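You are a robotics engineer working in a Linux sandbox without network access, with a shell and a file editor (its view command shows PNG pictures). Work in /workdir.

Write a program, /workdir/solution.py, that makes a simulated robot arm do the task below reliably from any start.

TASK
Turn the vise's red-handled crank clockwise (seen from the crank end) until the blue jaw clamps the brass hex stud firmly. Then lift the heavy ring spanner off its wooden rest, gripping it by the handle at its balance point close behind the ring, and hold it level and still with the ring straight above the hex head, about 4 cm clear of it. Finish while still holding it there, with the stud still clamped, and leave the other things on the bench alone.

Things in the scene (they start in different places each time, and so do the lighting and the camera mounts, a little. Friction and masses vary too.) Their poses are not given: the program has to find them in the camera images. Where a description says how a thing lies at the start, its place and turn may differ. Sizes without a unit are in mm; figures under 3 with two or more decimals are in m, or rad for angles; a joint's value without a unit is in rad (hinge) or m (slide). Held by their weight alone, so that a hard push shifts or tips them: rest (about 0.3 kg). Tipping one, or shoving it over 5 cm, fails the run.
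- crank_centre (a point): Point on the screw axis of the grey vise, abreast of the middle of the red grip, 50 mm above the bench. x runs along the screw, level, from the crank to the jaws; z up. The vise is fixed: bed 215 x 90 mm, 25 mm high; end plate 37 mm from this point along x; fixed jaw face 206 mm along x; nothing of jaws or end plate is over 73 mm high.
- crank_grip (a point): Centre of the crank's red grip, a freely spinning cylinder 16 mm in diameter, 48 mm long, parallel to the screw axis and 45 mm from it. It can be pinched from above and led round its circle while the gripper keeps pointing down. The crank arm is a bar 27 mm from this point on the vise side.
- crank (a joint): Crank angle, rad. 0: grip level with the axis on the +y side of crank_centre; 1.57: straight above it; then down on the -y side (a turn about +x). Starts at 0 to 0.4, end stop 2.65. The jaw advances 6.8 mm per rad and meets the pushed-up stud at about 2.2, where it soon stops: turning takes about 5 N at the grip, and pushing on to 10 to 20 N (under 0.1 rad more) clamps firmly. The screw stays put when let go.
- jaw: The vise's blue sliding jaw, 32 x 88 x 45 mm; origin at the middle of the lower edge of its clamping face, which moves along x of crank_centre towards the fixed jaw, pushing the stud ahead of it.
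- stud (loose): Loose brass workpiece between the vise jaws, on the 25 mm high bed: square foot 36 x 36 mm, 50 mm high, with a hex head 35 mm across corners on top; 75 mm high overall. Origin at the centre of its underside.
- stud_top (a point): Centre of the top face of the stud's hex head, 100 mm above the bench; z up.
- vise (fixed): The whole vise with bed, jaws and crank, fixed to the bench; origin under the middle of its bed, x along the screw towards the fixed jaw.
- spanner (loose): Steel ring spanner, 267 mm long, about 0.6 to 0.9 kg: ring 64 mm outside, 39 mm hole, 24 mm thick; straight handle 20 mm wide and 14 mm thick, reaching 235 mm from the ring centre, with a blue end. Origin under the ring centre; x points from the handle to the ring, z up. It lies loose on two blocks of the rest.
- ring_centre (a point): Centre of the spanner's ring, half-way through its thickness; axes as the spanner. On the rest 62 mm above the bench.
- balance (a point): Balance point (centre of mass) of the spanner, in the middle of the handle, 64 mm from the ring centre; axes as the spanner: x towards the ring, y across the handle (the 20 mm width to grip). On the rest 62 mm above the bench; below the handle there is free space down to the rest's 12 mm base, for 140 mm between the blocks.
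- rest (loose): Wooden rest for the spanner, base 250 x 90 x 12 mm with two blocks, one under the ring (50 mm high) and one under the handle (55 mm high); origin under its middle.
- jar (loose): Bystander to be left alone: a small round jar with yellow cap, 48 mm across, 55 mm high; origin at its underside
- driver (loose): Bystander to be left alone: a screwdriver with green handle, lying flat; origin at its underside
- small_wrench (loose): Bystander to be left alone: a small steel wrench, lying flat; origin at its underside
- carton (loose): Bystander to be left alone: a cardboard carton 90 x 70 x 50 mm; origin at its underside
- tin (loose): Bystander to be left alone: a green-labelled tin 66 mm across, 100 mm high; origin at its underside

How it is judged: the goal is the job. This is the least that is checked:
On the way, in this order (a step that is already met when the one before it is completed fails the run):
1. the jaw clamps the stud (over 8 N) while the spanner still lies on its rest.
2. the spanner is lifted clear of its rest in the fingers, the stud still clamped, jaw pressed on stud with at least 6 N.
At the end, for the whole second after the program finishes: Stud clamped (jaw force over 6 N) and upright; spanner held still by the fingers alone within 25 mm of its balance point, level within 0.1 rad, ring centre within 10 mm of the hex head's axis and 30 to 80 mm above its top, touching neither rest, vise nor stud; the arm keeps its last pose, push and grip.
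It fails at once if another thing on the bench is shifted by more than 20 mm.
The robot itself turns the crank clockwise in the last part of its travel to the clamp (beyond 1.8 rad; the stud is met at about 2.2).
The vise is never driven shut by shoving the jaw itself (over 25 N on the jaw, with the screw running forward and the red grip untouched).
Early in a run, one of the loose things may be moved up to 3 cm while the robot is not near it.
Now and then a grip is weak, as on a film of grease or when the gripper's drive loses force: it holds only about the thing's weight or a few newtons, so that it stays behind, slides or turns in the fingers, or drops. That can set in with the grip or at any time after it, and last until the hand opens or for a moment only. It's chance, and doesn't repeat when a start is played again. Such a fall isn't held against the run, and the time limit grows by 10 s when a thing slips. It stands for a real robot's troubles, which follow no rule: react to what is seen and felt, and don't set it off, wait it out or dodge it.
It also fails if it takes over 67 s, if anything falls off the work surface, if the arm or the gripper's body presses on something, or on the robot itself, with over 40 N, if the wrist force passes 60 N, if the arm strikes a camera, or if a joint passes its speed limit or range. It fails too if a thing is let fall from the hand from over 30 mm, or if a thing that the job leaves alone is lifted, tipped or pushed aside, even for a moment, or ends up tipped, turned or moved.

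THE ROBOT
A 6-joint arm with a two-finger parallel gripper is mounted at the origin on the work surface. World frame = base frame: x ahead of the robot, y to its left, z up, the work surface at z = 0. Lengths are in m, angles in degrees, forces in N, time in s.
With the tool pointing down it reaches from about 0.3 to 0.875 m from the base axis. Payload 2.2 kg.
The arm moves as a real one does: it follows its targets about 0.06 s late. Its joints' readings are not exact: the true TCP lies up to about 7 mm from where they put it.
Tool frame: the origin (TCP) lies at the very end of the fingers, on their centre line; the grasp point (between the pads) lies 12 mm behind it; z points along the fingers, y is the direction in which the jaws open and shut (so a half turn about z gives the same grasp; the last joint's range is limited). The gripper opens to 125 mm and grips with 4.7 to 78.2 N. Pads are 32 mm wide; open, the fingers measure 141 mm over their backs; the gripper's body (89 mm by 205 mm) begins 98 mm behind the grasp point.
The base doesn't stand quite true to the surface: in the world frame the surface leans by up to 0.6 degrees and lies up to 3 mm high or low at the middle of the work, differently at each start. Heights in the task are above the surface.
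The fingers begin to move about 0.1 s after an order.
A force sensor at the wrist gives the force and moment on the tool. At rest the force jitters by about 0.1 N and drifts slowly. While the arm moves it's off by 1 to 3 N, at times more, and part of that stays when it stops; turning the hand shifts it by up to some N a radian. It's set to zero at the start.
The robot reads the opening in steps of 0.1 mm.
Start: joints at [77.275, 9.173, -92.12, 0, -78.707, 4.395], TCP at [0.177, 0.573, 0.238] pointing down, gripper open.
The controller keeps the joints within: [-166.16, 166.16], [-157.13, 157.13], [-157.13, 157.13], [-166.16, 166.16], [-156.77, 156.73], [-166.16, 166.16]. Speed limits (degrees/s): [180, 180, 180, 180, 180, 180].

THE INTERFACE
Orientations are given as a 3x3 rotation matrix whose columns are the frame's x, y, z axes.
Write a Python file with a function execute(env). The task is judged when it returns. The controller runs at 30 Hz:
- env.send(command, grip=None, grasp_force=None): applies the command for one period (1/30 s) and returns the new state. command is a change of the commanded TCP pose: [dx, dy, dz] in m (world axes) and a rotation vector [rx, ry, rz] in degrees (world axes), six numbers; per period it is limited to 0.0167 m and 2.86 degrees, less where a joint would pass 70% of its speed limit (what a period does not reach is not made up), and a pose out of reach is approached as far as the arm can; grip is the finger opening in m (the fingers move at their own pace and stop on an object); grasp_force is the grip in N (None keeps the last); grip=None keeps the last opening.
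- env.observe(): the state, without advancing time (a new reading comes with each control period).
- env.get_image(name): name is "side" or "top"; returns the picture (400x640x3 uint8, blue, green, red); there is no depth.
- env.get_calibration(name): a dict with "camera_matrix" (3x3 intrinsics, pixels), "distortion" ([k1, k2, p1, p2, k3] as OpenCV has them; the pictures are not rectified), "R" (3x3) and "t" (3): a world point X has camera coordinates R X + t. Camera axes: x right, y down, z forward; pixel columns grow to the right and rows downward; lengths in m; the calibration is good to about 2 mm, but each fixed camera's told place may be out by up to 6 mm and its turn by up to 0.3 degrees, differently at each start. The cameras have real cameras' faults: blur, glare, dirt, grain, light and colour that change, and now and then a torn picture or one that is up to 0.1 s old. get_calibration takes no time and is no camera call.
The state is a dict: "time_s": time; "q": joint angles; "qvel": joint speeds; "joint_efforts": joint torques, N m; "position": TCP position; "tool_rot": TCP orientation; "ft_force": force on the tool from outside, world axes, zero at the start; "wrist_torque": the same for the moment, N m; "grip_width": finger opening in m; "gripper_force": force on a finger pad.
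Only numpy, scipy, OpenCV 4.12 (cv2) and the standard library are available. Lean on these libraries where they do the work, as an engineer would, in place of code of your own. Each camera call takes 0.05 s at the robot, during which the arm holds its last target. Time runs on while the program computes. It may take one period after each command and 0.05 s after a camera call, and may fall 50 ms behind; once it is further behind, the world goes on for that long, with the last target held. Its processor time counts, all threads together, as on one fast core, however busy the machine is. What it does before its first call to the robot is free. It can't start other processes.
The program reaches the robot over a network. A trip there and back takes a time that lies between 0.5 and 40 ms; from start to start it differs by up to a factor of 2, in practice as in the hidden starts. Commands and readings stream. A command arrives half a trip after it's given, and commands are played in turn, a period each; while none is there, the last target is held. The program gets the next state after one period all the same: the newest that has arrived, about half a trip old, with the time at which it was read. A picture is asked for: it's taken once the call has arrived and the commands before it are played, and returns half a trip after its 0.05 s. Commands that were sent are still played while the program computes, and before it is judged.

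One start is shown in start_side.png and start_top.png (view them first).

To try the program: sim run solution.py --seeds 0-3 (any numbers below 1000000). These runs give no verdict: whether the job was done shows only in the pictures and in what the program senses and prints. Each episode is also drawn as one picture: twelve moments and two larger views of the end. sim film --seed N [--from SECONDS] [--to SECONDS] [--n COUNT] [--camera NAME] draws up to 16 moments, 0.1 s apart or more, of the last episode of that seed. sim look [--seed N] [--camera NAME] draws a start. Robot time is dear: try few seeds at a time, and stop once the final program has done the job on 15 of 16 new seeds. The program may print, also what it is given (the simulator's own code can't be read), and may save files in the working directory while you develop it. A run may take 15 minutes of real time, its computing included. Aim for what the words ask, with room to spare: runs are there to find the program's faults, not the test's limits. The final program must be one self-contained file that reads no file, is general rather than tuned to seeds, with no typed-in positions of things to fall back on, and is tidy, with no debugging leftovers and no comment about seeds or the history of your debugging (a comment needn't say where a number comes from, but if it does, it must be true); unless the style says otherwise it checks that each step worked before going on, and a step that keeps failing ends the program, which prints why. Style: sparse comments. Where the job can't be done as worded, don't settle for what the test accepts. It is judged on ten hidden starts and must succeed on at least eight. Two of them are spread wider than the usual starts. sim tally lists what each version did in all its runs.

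View /workdir/start_side.png

View /workdir/start_top.png

```bash
cd /workdir; ls -la; sim --help; nproc; python3 -c "import cv2,scipy,numpy;print(cv2.__version__,scipy.__version__,numpy.__version__)"; python3 -c "import matplotlib"
```

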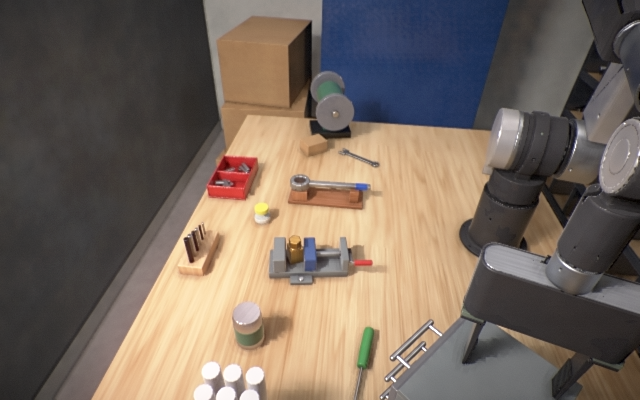

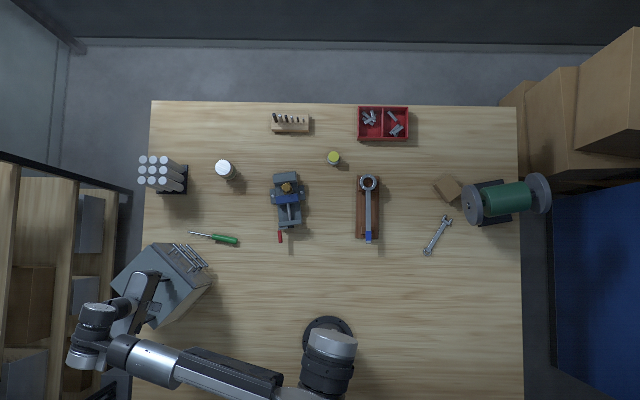

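```text
total 680
drwxr-xr-x  3 agent agent   4096 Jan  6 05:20 .
drwxr-xr-x 23 root  root    4096 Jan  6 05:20 ..
drwxr-xr-x  2 agent agent   4096 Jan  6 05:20 pics
-rw-r--r--  1 agent agent 329565 Jan  1  1970 start_side.png
-rw-r--r--  1 agent agent 349293 Jan  1  1970 start_top.png
usage: sim [-h] {run,look,film,tally} ...

positional arguments:
  {run,look,film,tally}

options:
  -h, --help            show this help message and exit
4
4.12.0 1.16.1 2.3.5
Traceback (most recent call last):
  File "<string>", line 1, in <module>
    import matplotlib
ModuleNotFoundError: No module named 'matplotlib'
```

```bash
cd /workdir; for c in run look film tally; do sim $c --help; done; ls pics; sim look --seed 1; ls pics
```

```bash
cd /workdir; python3 -c "
import cv2,numpy as np
a=cv2.imread('start_side.png')[160:300,250:400];b=cv2.imread('start_top.png')[140:280,250:400]
cv2.imwrite('z.png',cv2.resize(np.hstack([a,b]),None,fx=6,fy=6,interpolation=cv2.INTER_CUBIC))"
```

View /workdir/z.png

```text
usage: sim run [-h] [--seeds SEEDS] [--film] program

positional arguments:
  program

options:
  -h, --help     show this help message and exit
  --seeds SEEDS
  --film
usage: sim look [-h] [--seed SEED] [--camera CAMERA]

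options:
  -h, --help       show this help message and exit
  --seed SEED
  --camera CAMERA
usage: sim film [-h] [--seed SEED] [--from START] [--to STOP] [--n N]
                [--camera CAMERA]

options:
  -h, --help       show this help message and exit
  --seed SEED
  --from START
  --to STOP
  --n N
  --camera CAMERA
usage: sim tally [-h] [program]

positional arguments:
  program

options:
  -h, --help  show this help message and exit
picture: /workdir/pics/look_1.png
look_1.png
```

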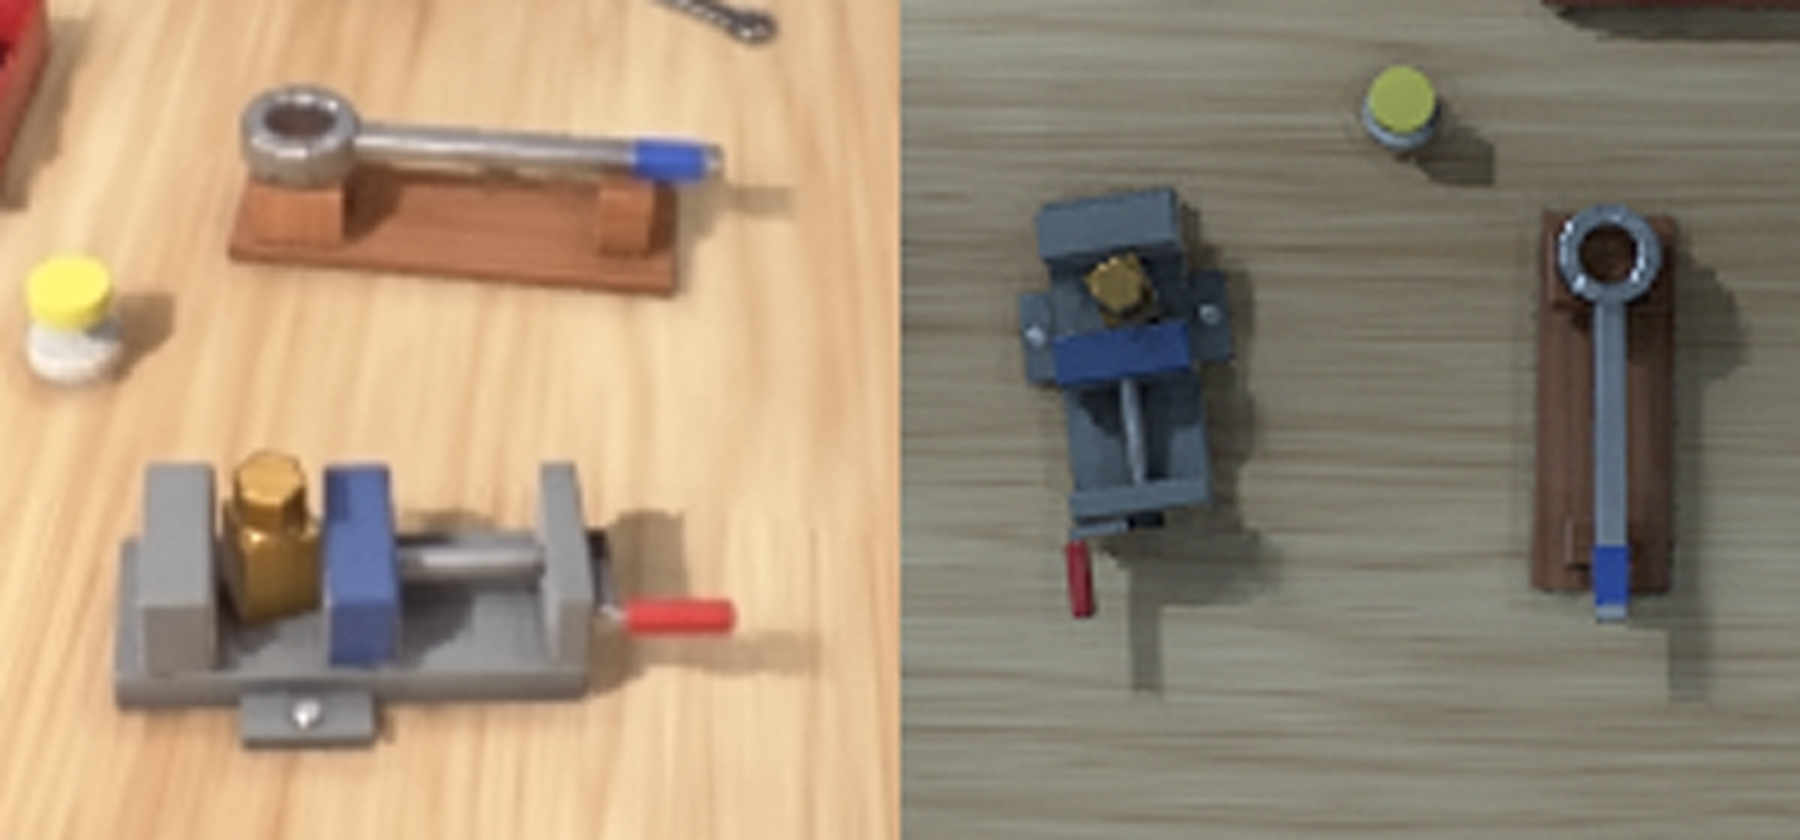

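```bash
cd /workdir; mkdir -p data; cat > probe.py <<'E'
import pickle,time,os,numpy as np
def execute(env):
    d={'cal':{c:env.get_calibration(c) for c in('top','side')},'st':env.observe()}
    d['im']={c:[env.get_image(c) for i in range(4)] for c in('top','side')}
    n=len(os.listdir('/workdir/data'))
    fn='/workdir/data/p%d.pkl'%(time.time_ns()%10**12)
    pickle.dump(d,open(fn,'wb'))
    print(fn,env.observe()['time_s'])
    np.set_printoptions(precision=4,suppress=True)
    print(d['cal']);print(d['st'])
E
time sim run probe.py --seeds 0-1
```

View /workdir/pics/look_1.png

```text
seed 0: refused: no start without overlap in 40 draws; the last: the arm at home: finger and parts_cabinet (parts_cabinet_c1) overlap by 3.42 mm
seed 1: ran (1.72 s)
  peaks (forces smoothed over 0.04 s; joint_speed as a share of its limit): {'wrist_N': 1.1, 'joint_speed': 0.0}
  printed:
    /workdir/data/p896499418741.pkl 0.425
    {'top': {'camera_matrix': array([[434.675,   0.   , 320.8  ],
           [  0.   , 434.675, 200.535],
           [  0.   ,   0.   ,   1.   ]]), 'distortion': array([0., 0., 0., 0., 0.]), 'R': array([[-0.0201, -0.9998, -0.004 ],
           [-0.9919,  0.0204, -0.1257],
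           [ 0.1258,  0.0015, -0.9921]]), 't': array([0.0359, 0.5464, 1.6734])}, 'side': {'camera_matrix': array([[393.54,   0.  , 316.42],
           [  0.  , 393.06, 202.01],
           [  0.  ,   0.  ,   1.  ]]), 'distortion': array([-0.0525,  0.0642,  0.0005,  0.0004, -0.0226]), 'R': array([[-0.9969, -0.0786, -0.0086],
           [-0.0429,  0.6289, -0.7763],
           [ 0.0664, -0.7735, -0.6303]]), 't': array([0.5431, 0.0756, 1.2234])}}
    {'time_s': 0.0, 'q': array([ 77.2582,   9.1717, -92.0862,   0.0284, -78.7456,   4.3785]), 'qvel': array([-0.0293, -0.1032, -0.2344,  0.0261,  0.2502,  0.152 ]), 'joint_efforts': array([ -0.3388, -23.3834,  10.0767,  -1.258 ,   1.5555,   0.3225]), 'position': array([0.1766, 0.5735, 0.2388]), 'tool_rot': array([[ 0.2945,  0.9557, -0.0005],
           [ 0.9557, -0.2945,  0.    ],
           [-0.0001, -0.0005, -1.    ]]), 'ft_force': array([0., 0., 0.]), 'wrist_torque': array([0.013 , 0.0086, 0.0049]), 'gripper_force': 16.882823797204765, 'grip_width': 0.12500799999999998}
2 run; prints shown for 1 of 2 runs

real	0m7.009s
user	0m0.022s
sys	0m0.007s
```

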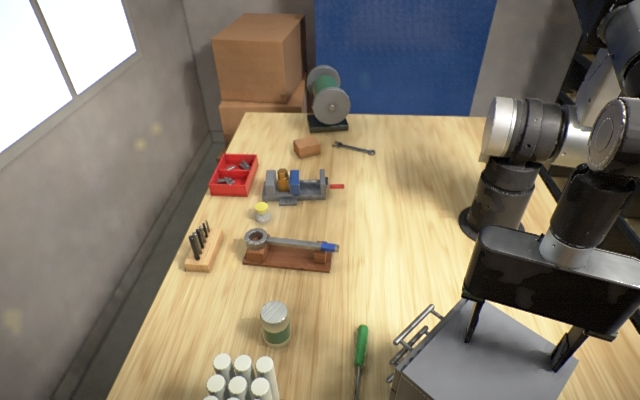

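```bash
cd /workdir; sed -i '/print(d\[/d' probe.py; sim run probe.py --seeds 2-17 | grep -v peaks; ls data pics; cat > mont.py <<'E'
import pickle,glob,cv2,numpy as np,os
fs=sorted(glob.glob('data/p*.pkl'),key=os.path.getmtime)
D=[pickle.load(open(f,'rb')) for f in fs]
for c,sl in(('top',np.s_[80:320,120:540]),('side',np.s_[100:400,130:550])):
    ims=[d['im'][c][0][sl] for d in D]
    while len(ims)%4: ims.append(ims[0]*0)
    cv2.imwrite('m_%s.png'%c,np.vstack([np.hstack(ims[i:i+4]) for i in range(0,len(ims),4)]))
E
python3 mont.py
```

View /workdir/m_top.png

View /workdir/m_side.png

```text
seed 2: ran (1.72 s)
  printed:
    /workdir/data/p916494640857.pkl 0.4167
seed 3: ran (1.72 s)
  printed:
    /workdir/data/p915921373662.pkl 0.425
seed 4: refused: no start without overlap in 40 draws; the last: the arm at home: finger and parts_cabinet (parts_cabinet_c1) overlap by 1.96 mm
seed 5: refused: no start without overlap in 40 draws; the last: the arm at home: finger and parts_cabinet (parts_cabinet_c1) overlap by 1.68 mm
seed 6: refused: no start without overlap in 40 draws; the last: the arm at home: finger and parts_cabinet (parts_cabinet_c1) overlap by 3.88 mm
seed 7: refused: no start without overlap in 40 draws; the last: the arm at home: finger and parts_cabinet (parts_cabinet_c1) overlap by 1.64 mm
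seed 8: ran (1.72 s)
  printed:
    /workdir/data/p923340396738.pkl 0.4167
seed 9: ran (1.72 s)
  printed:
    /workdir/data/p924396641991.pkl 0.4167
seed 10: refused: no start without overlap in 40 draws; the last: the arm at home: finger and parts_cabinet (parts_cabinet_c1) overlap by 4.02 mm
seed 11: ran (1.73 s)
  printed:
    /workdir/data/p928564840953.pkl 0.4333
seed 12: ran (1.72 s)
  printed:
    /workdir/data/p929200204689.pkl 0.4167
seed 13: refused: no start without overlap in 40 draws; the last: the arm at home: finger and parts_cabinet (parts_cabinet_c1) overlap by 1.65 mm
seed 14: ran (1.72 s)
  printed:
    /workdir/data/p933273827699.pkl 0.425
seed 15: ran (1.72 s)
  printed:
    /workdir/data/p934447965469.pkl 0.425
seed 16: ran (1.72 s)
  printed:
    /workdir/data/p935872225381.pkl 0.425
seed 17: refused: no start without overlap in 40 draws; the last: the arm at home: finger and parts_cabinet (parts_cabinet_c1) overlap by 2.24 mm
16 run; prints shown for 9 of 16 runs
data:
p896499418741.pkl
p915921373662.pkl
p916494640857.pkl
p923340396738.pkl
p924396641991.pkl
p928564840953.pkl
p929200204689.pkl
p933273827699.pkl
p934447965469.pkl
p935872225381.pkl

pics:
look_1.png
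```

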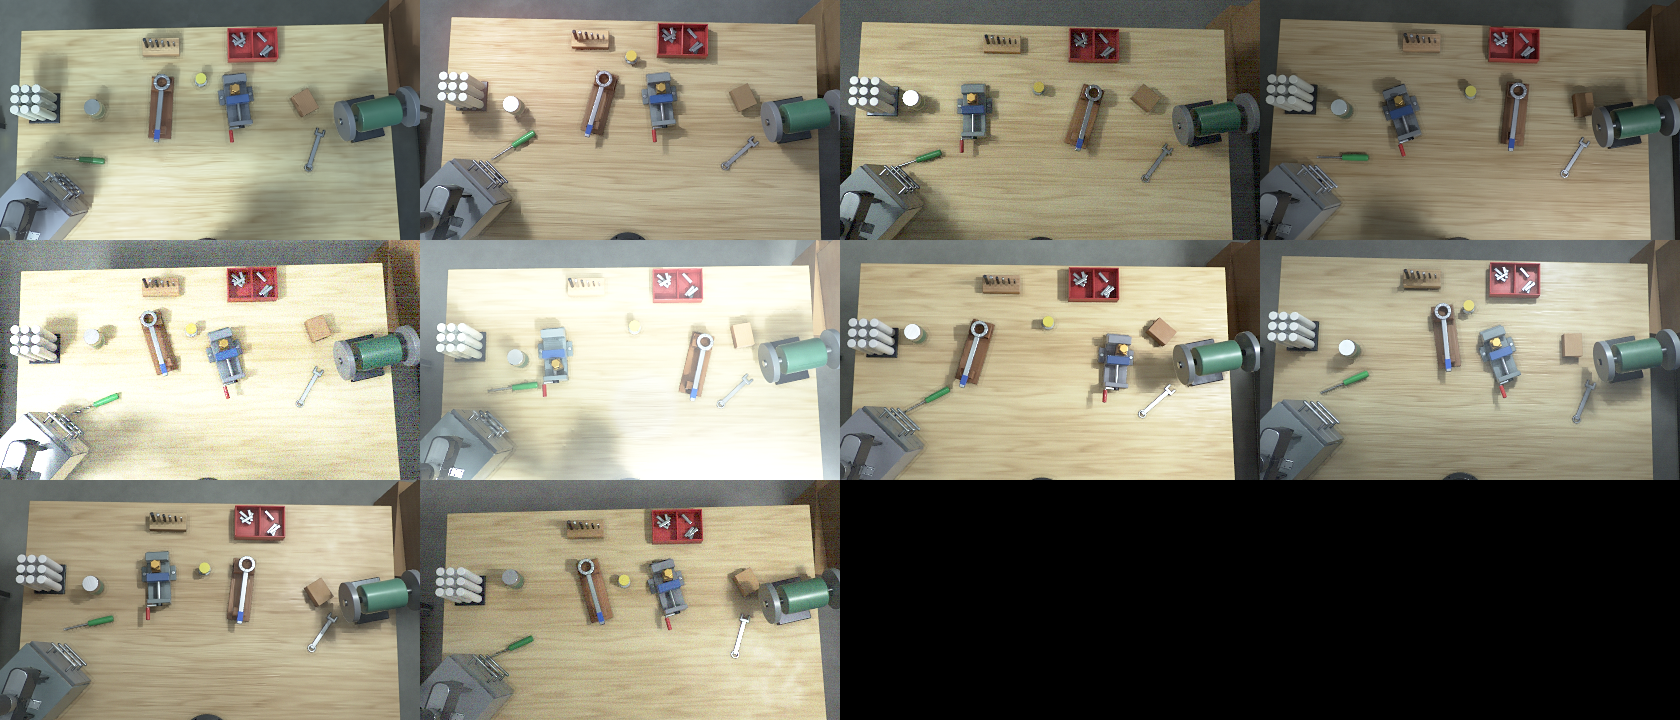

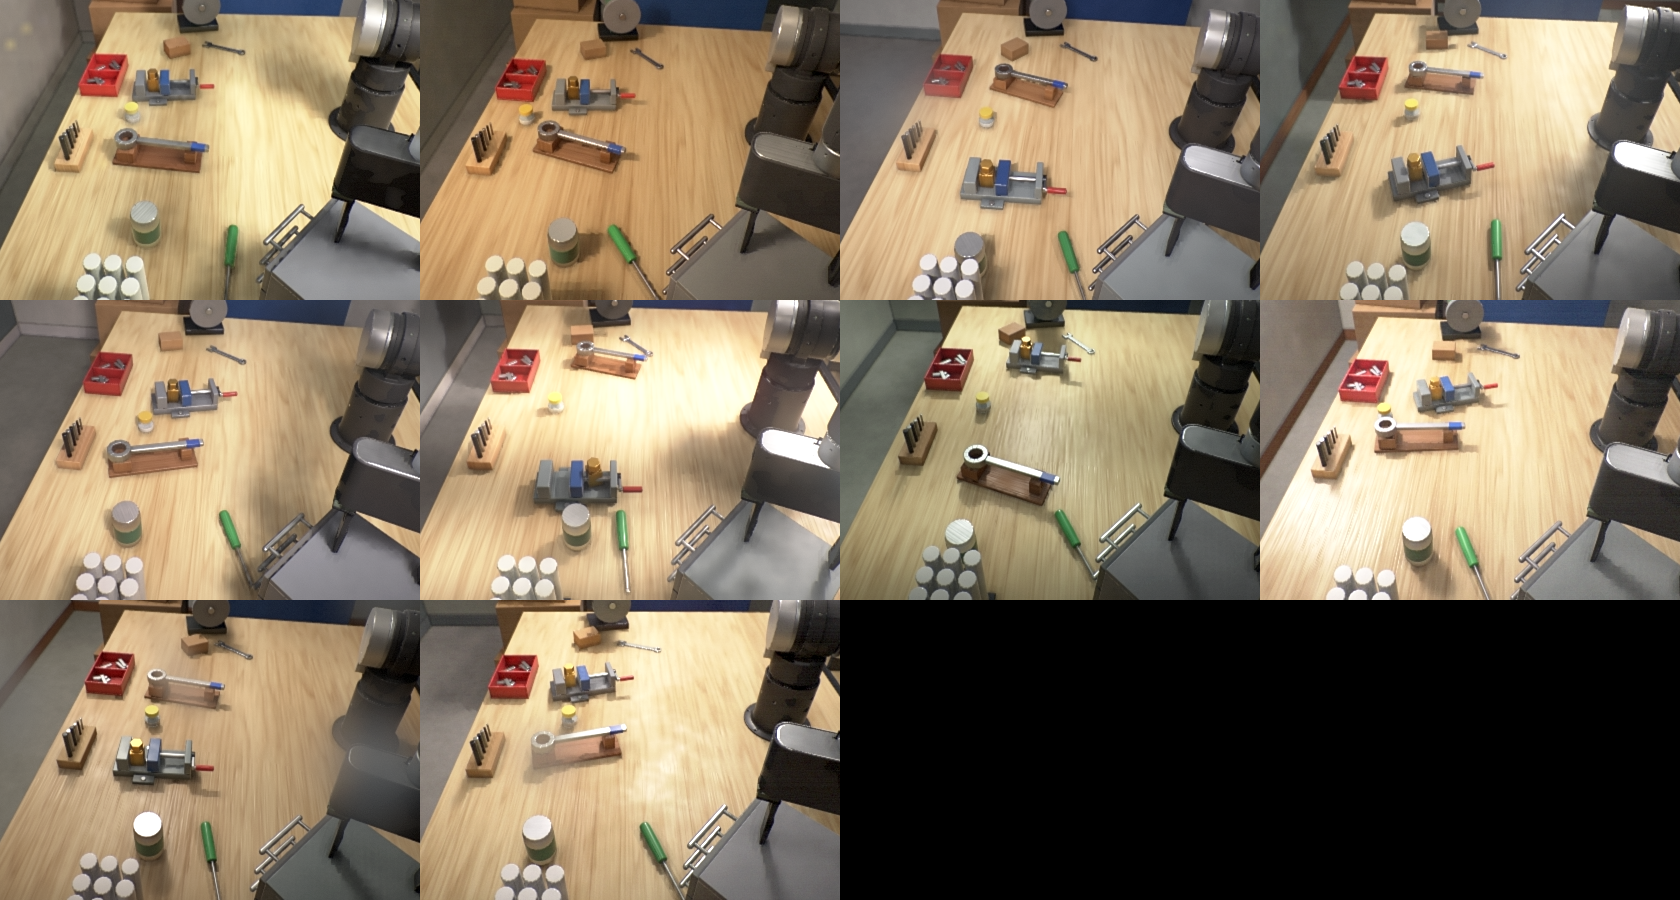

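```bash
cd /workdir; cat > common.py <<'E'
import pickle,glob,cv2,numpy as np,os
fs=sorted(glob.glob('data/p*.pkl'),key=os.path.getmtime)
D=[pickle.load(open(f,'rb')) for f in fs]
E
python3 -c "
from common import *
d=D[5];print(fs[5])
a=np.mean(d['im']['side'],0).astype('uint8')[230:330,230:370];b=np.mean(d['im']['top'],0).astype('uint8')[150:250,200:310]
cv2.imwrite('z.png',cv2.resize(np.hstack([a,b]),None,fx=7,fy=7,interpolation=cv2.INTER_CUBIC))
for d in D: print(d['cal']['top']['distortion'],[(-c['R'].T@c['t']).round(3) for c in d['cal'].values()],d['cal']['top']['camera_matrix'][0,0])
"; sim look --seed 11 --camera side
```

View /workdir/z.png

```text
data/p928564840953.pkl
[0. 0. 0. 0. 0.] [array([0.332, 0.022, 1.729]), array([0.463, 0.941, 0.834])] 434.675
[0. 0. 0. 0. 0.] [array([0.325, 0.016, 1.729]), array([0.428, 0.948, 0.82 ])] 434.675
[0. 0. 0. 0. 0.] [array([0.326, 0.026, 1.732]), array([0.451, 0.939, 0.862])] 434.675
[0. 0. 0. 0. 0.] [array([0.356, 0.031, 1.724]), array([0.475, 0.929, 0.858])] 434.675
[0. 0. 0. 0. 0.] [array([0.34 , 0.027, 1.733]), array([0.476, 0.946, 0.839])] 434.675
[0. 0. 0. 0. 0.] [array([0.318, 0.019, 1.734]), array([0.46 , 0.927, 0.857])] 434.675
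[0. 0. 0. 0. 0.] [array([0.326, 0.036, 1.72 ]), array([0.434, 0.949, 0.849])] 434.675
[0. 0. 0. 0. 0.] [array([0.341, 0.027, 1.724]), array([0.444, 0.927, 0.834])] 434.675
[0. 0. 0. 0. 0.] [array([0.322, 0.012, 1.73 ]), array([0.45 , 0.932, 0.855])] 434.675
[0. 0. 0. 0. 0.] [array([0.331, 0.006, 1.733]), array([0.476, 0.919, 0.825])] 434.675
picture: /workdir/pics/look_2.png
```

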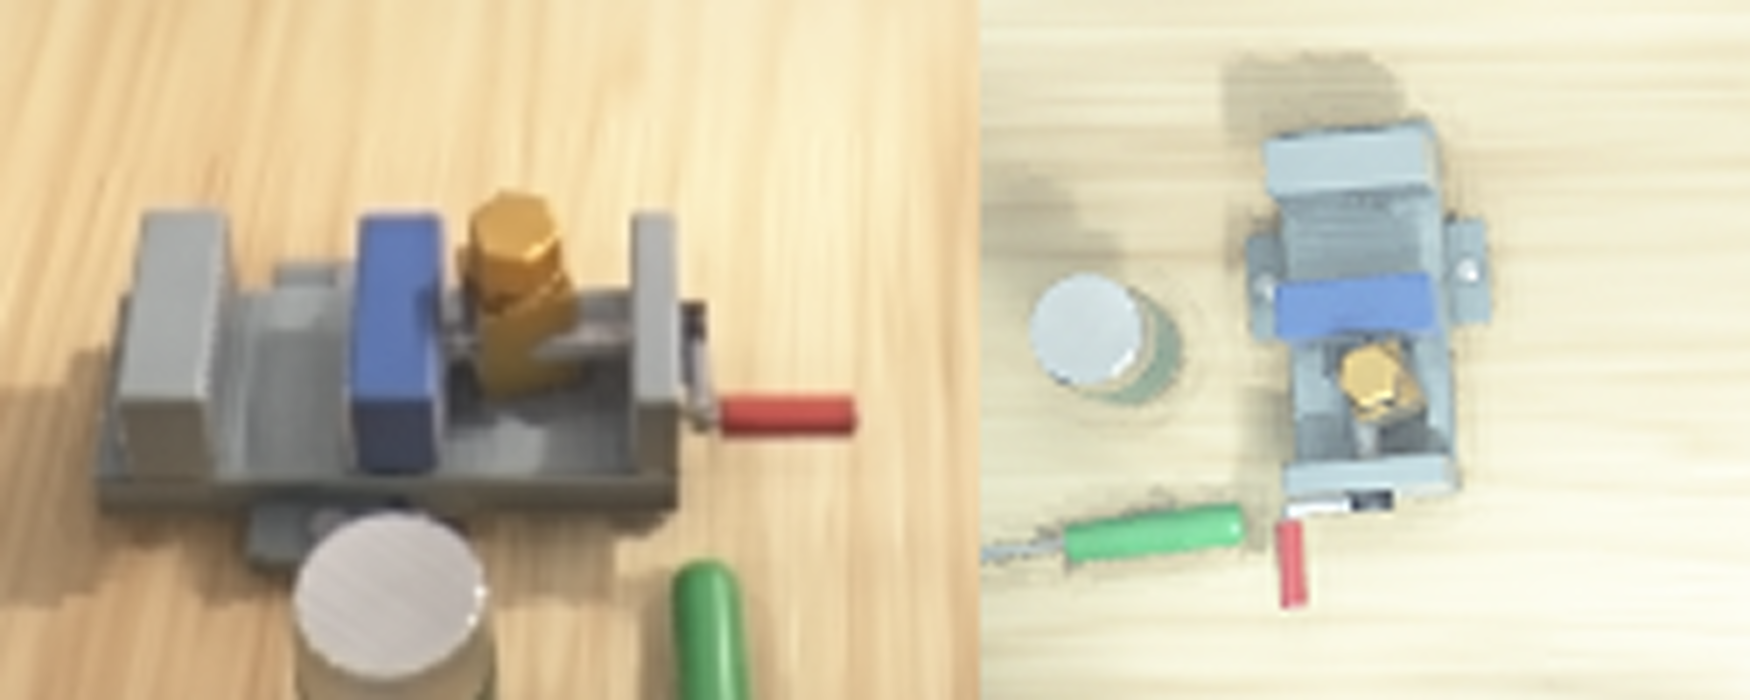

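```bash
cd /workdir; mkdir -p looks; for s in $(seq 18 90); do for c in top side; do o=$(sim look --seed $s --camera $c 2>&1); f=$(echo "$o" | grep -o '/workdir/pics/.*png'); if [ -n "$f" ]; then cp $f looks/${s}_$c.png; else break; fi; done; done; ls looks | wc -l; ls looks | tr '\n' ' '; python3 -c "
import cv2;print(cv2.imread('/workdir/pics/look_2.png').shape)"
```

```text
122
18_side.png 18_top.png 19_side.png 19_top.png 20_side.png 20_top.png 21_side.png 21_top.png 22_side.png 22_top.png 23_side.png 23_top.png 24_side.png 24_top.png 25_side.png 25_top.png 26_side.png 26_top.png 27_side.png 27_top.png 28_side.png 28_top.png 29_side.png 29_top.png 30_side.png 30_top.png 31_side.png 31_top.png 32_side.png 32_top.png 33_side.png 33_top.png 34_side.png 34_top.png 37_side.png 37_top.png 38_side.png 38_top.png 39_side.png 39_top.png 40_side.png 40_top.png 41_side.png 41_top.png 43_side.png 43_top.png 44_side.png 44_top.png 45_side.png 45_top.png 46_side.png 46_top.png 47_side.png 47_top.png 48_side.png 48_top.png 51_side.png 51_top.png 52_side.png 52_top.png 53_side.png 53_top.png 55_side.png 55_top.png 56_side.png 56_top.png 57_side.png 57_top.png 59_side.png 59_top.png 60_side.png 60_top.png 61_side.png 61_top.png 62_side.png 62_top.png 64_side.png 64_top.png 65_side.png 65_top.png 66_side.png 66_top.png 67_side.png 67_top.png 68_side.png 68_top.png 69_side.png 69_top.png 70_side.png 70_top.png 71_side.png 71_top.png 72_side.png 72_top.png 73_side.png 73_top.png 74_side.png 74_top.png 75_side.png 75_top.png 76_side.png 76_top.png 77_side.png 77_top.png 79_side.png 79_top.png 80_side.png 80_top.png 81_side.png 81_top.png 83_side.png 83_top.png 85_side.png 85_top.png 86_side.png 86_top.png 87_side.png 87_top.png 88_side.png 88_top.png 90_side.png 90_top.png (400, 640, 3)
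```

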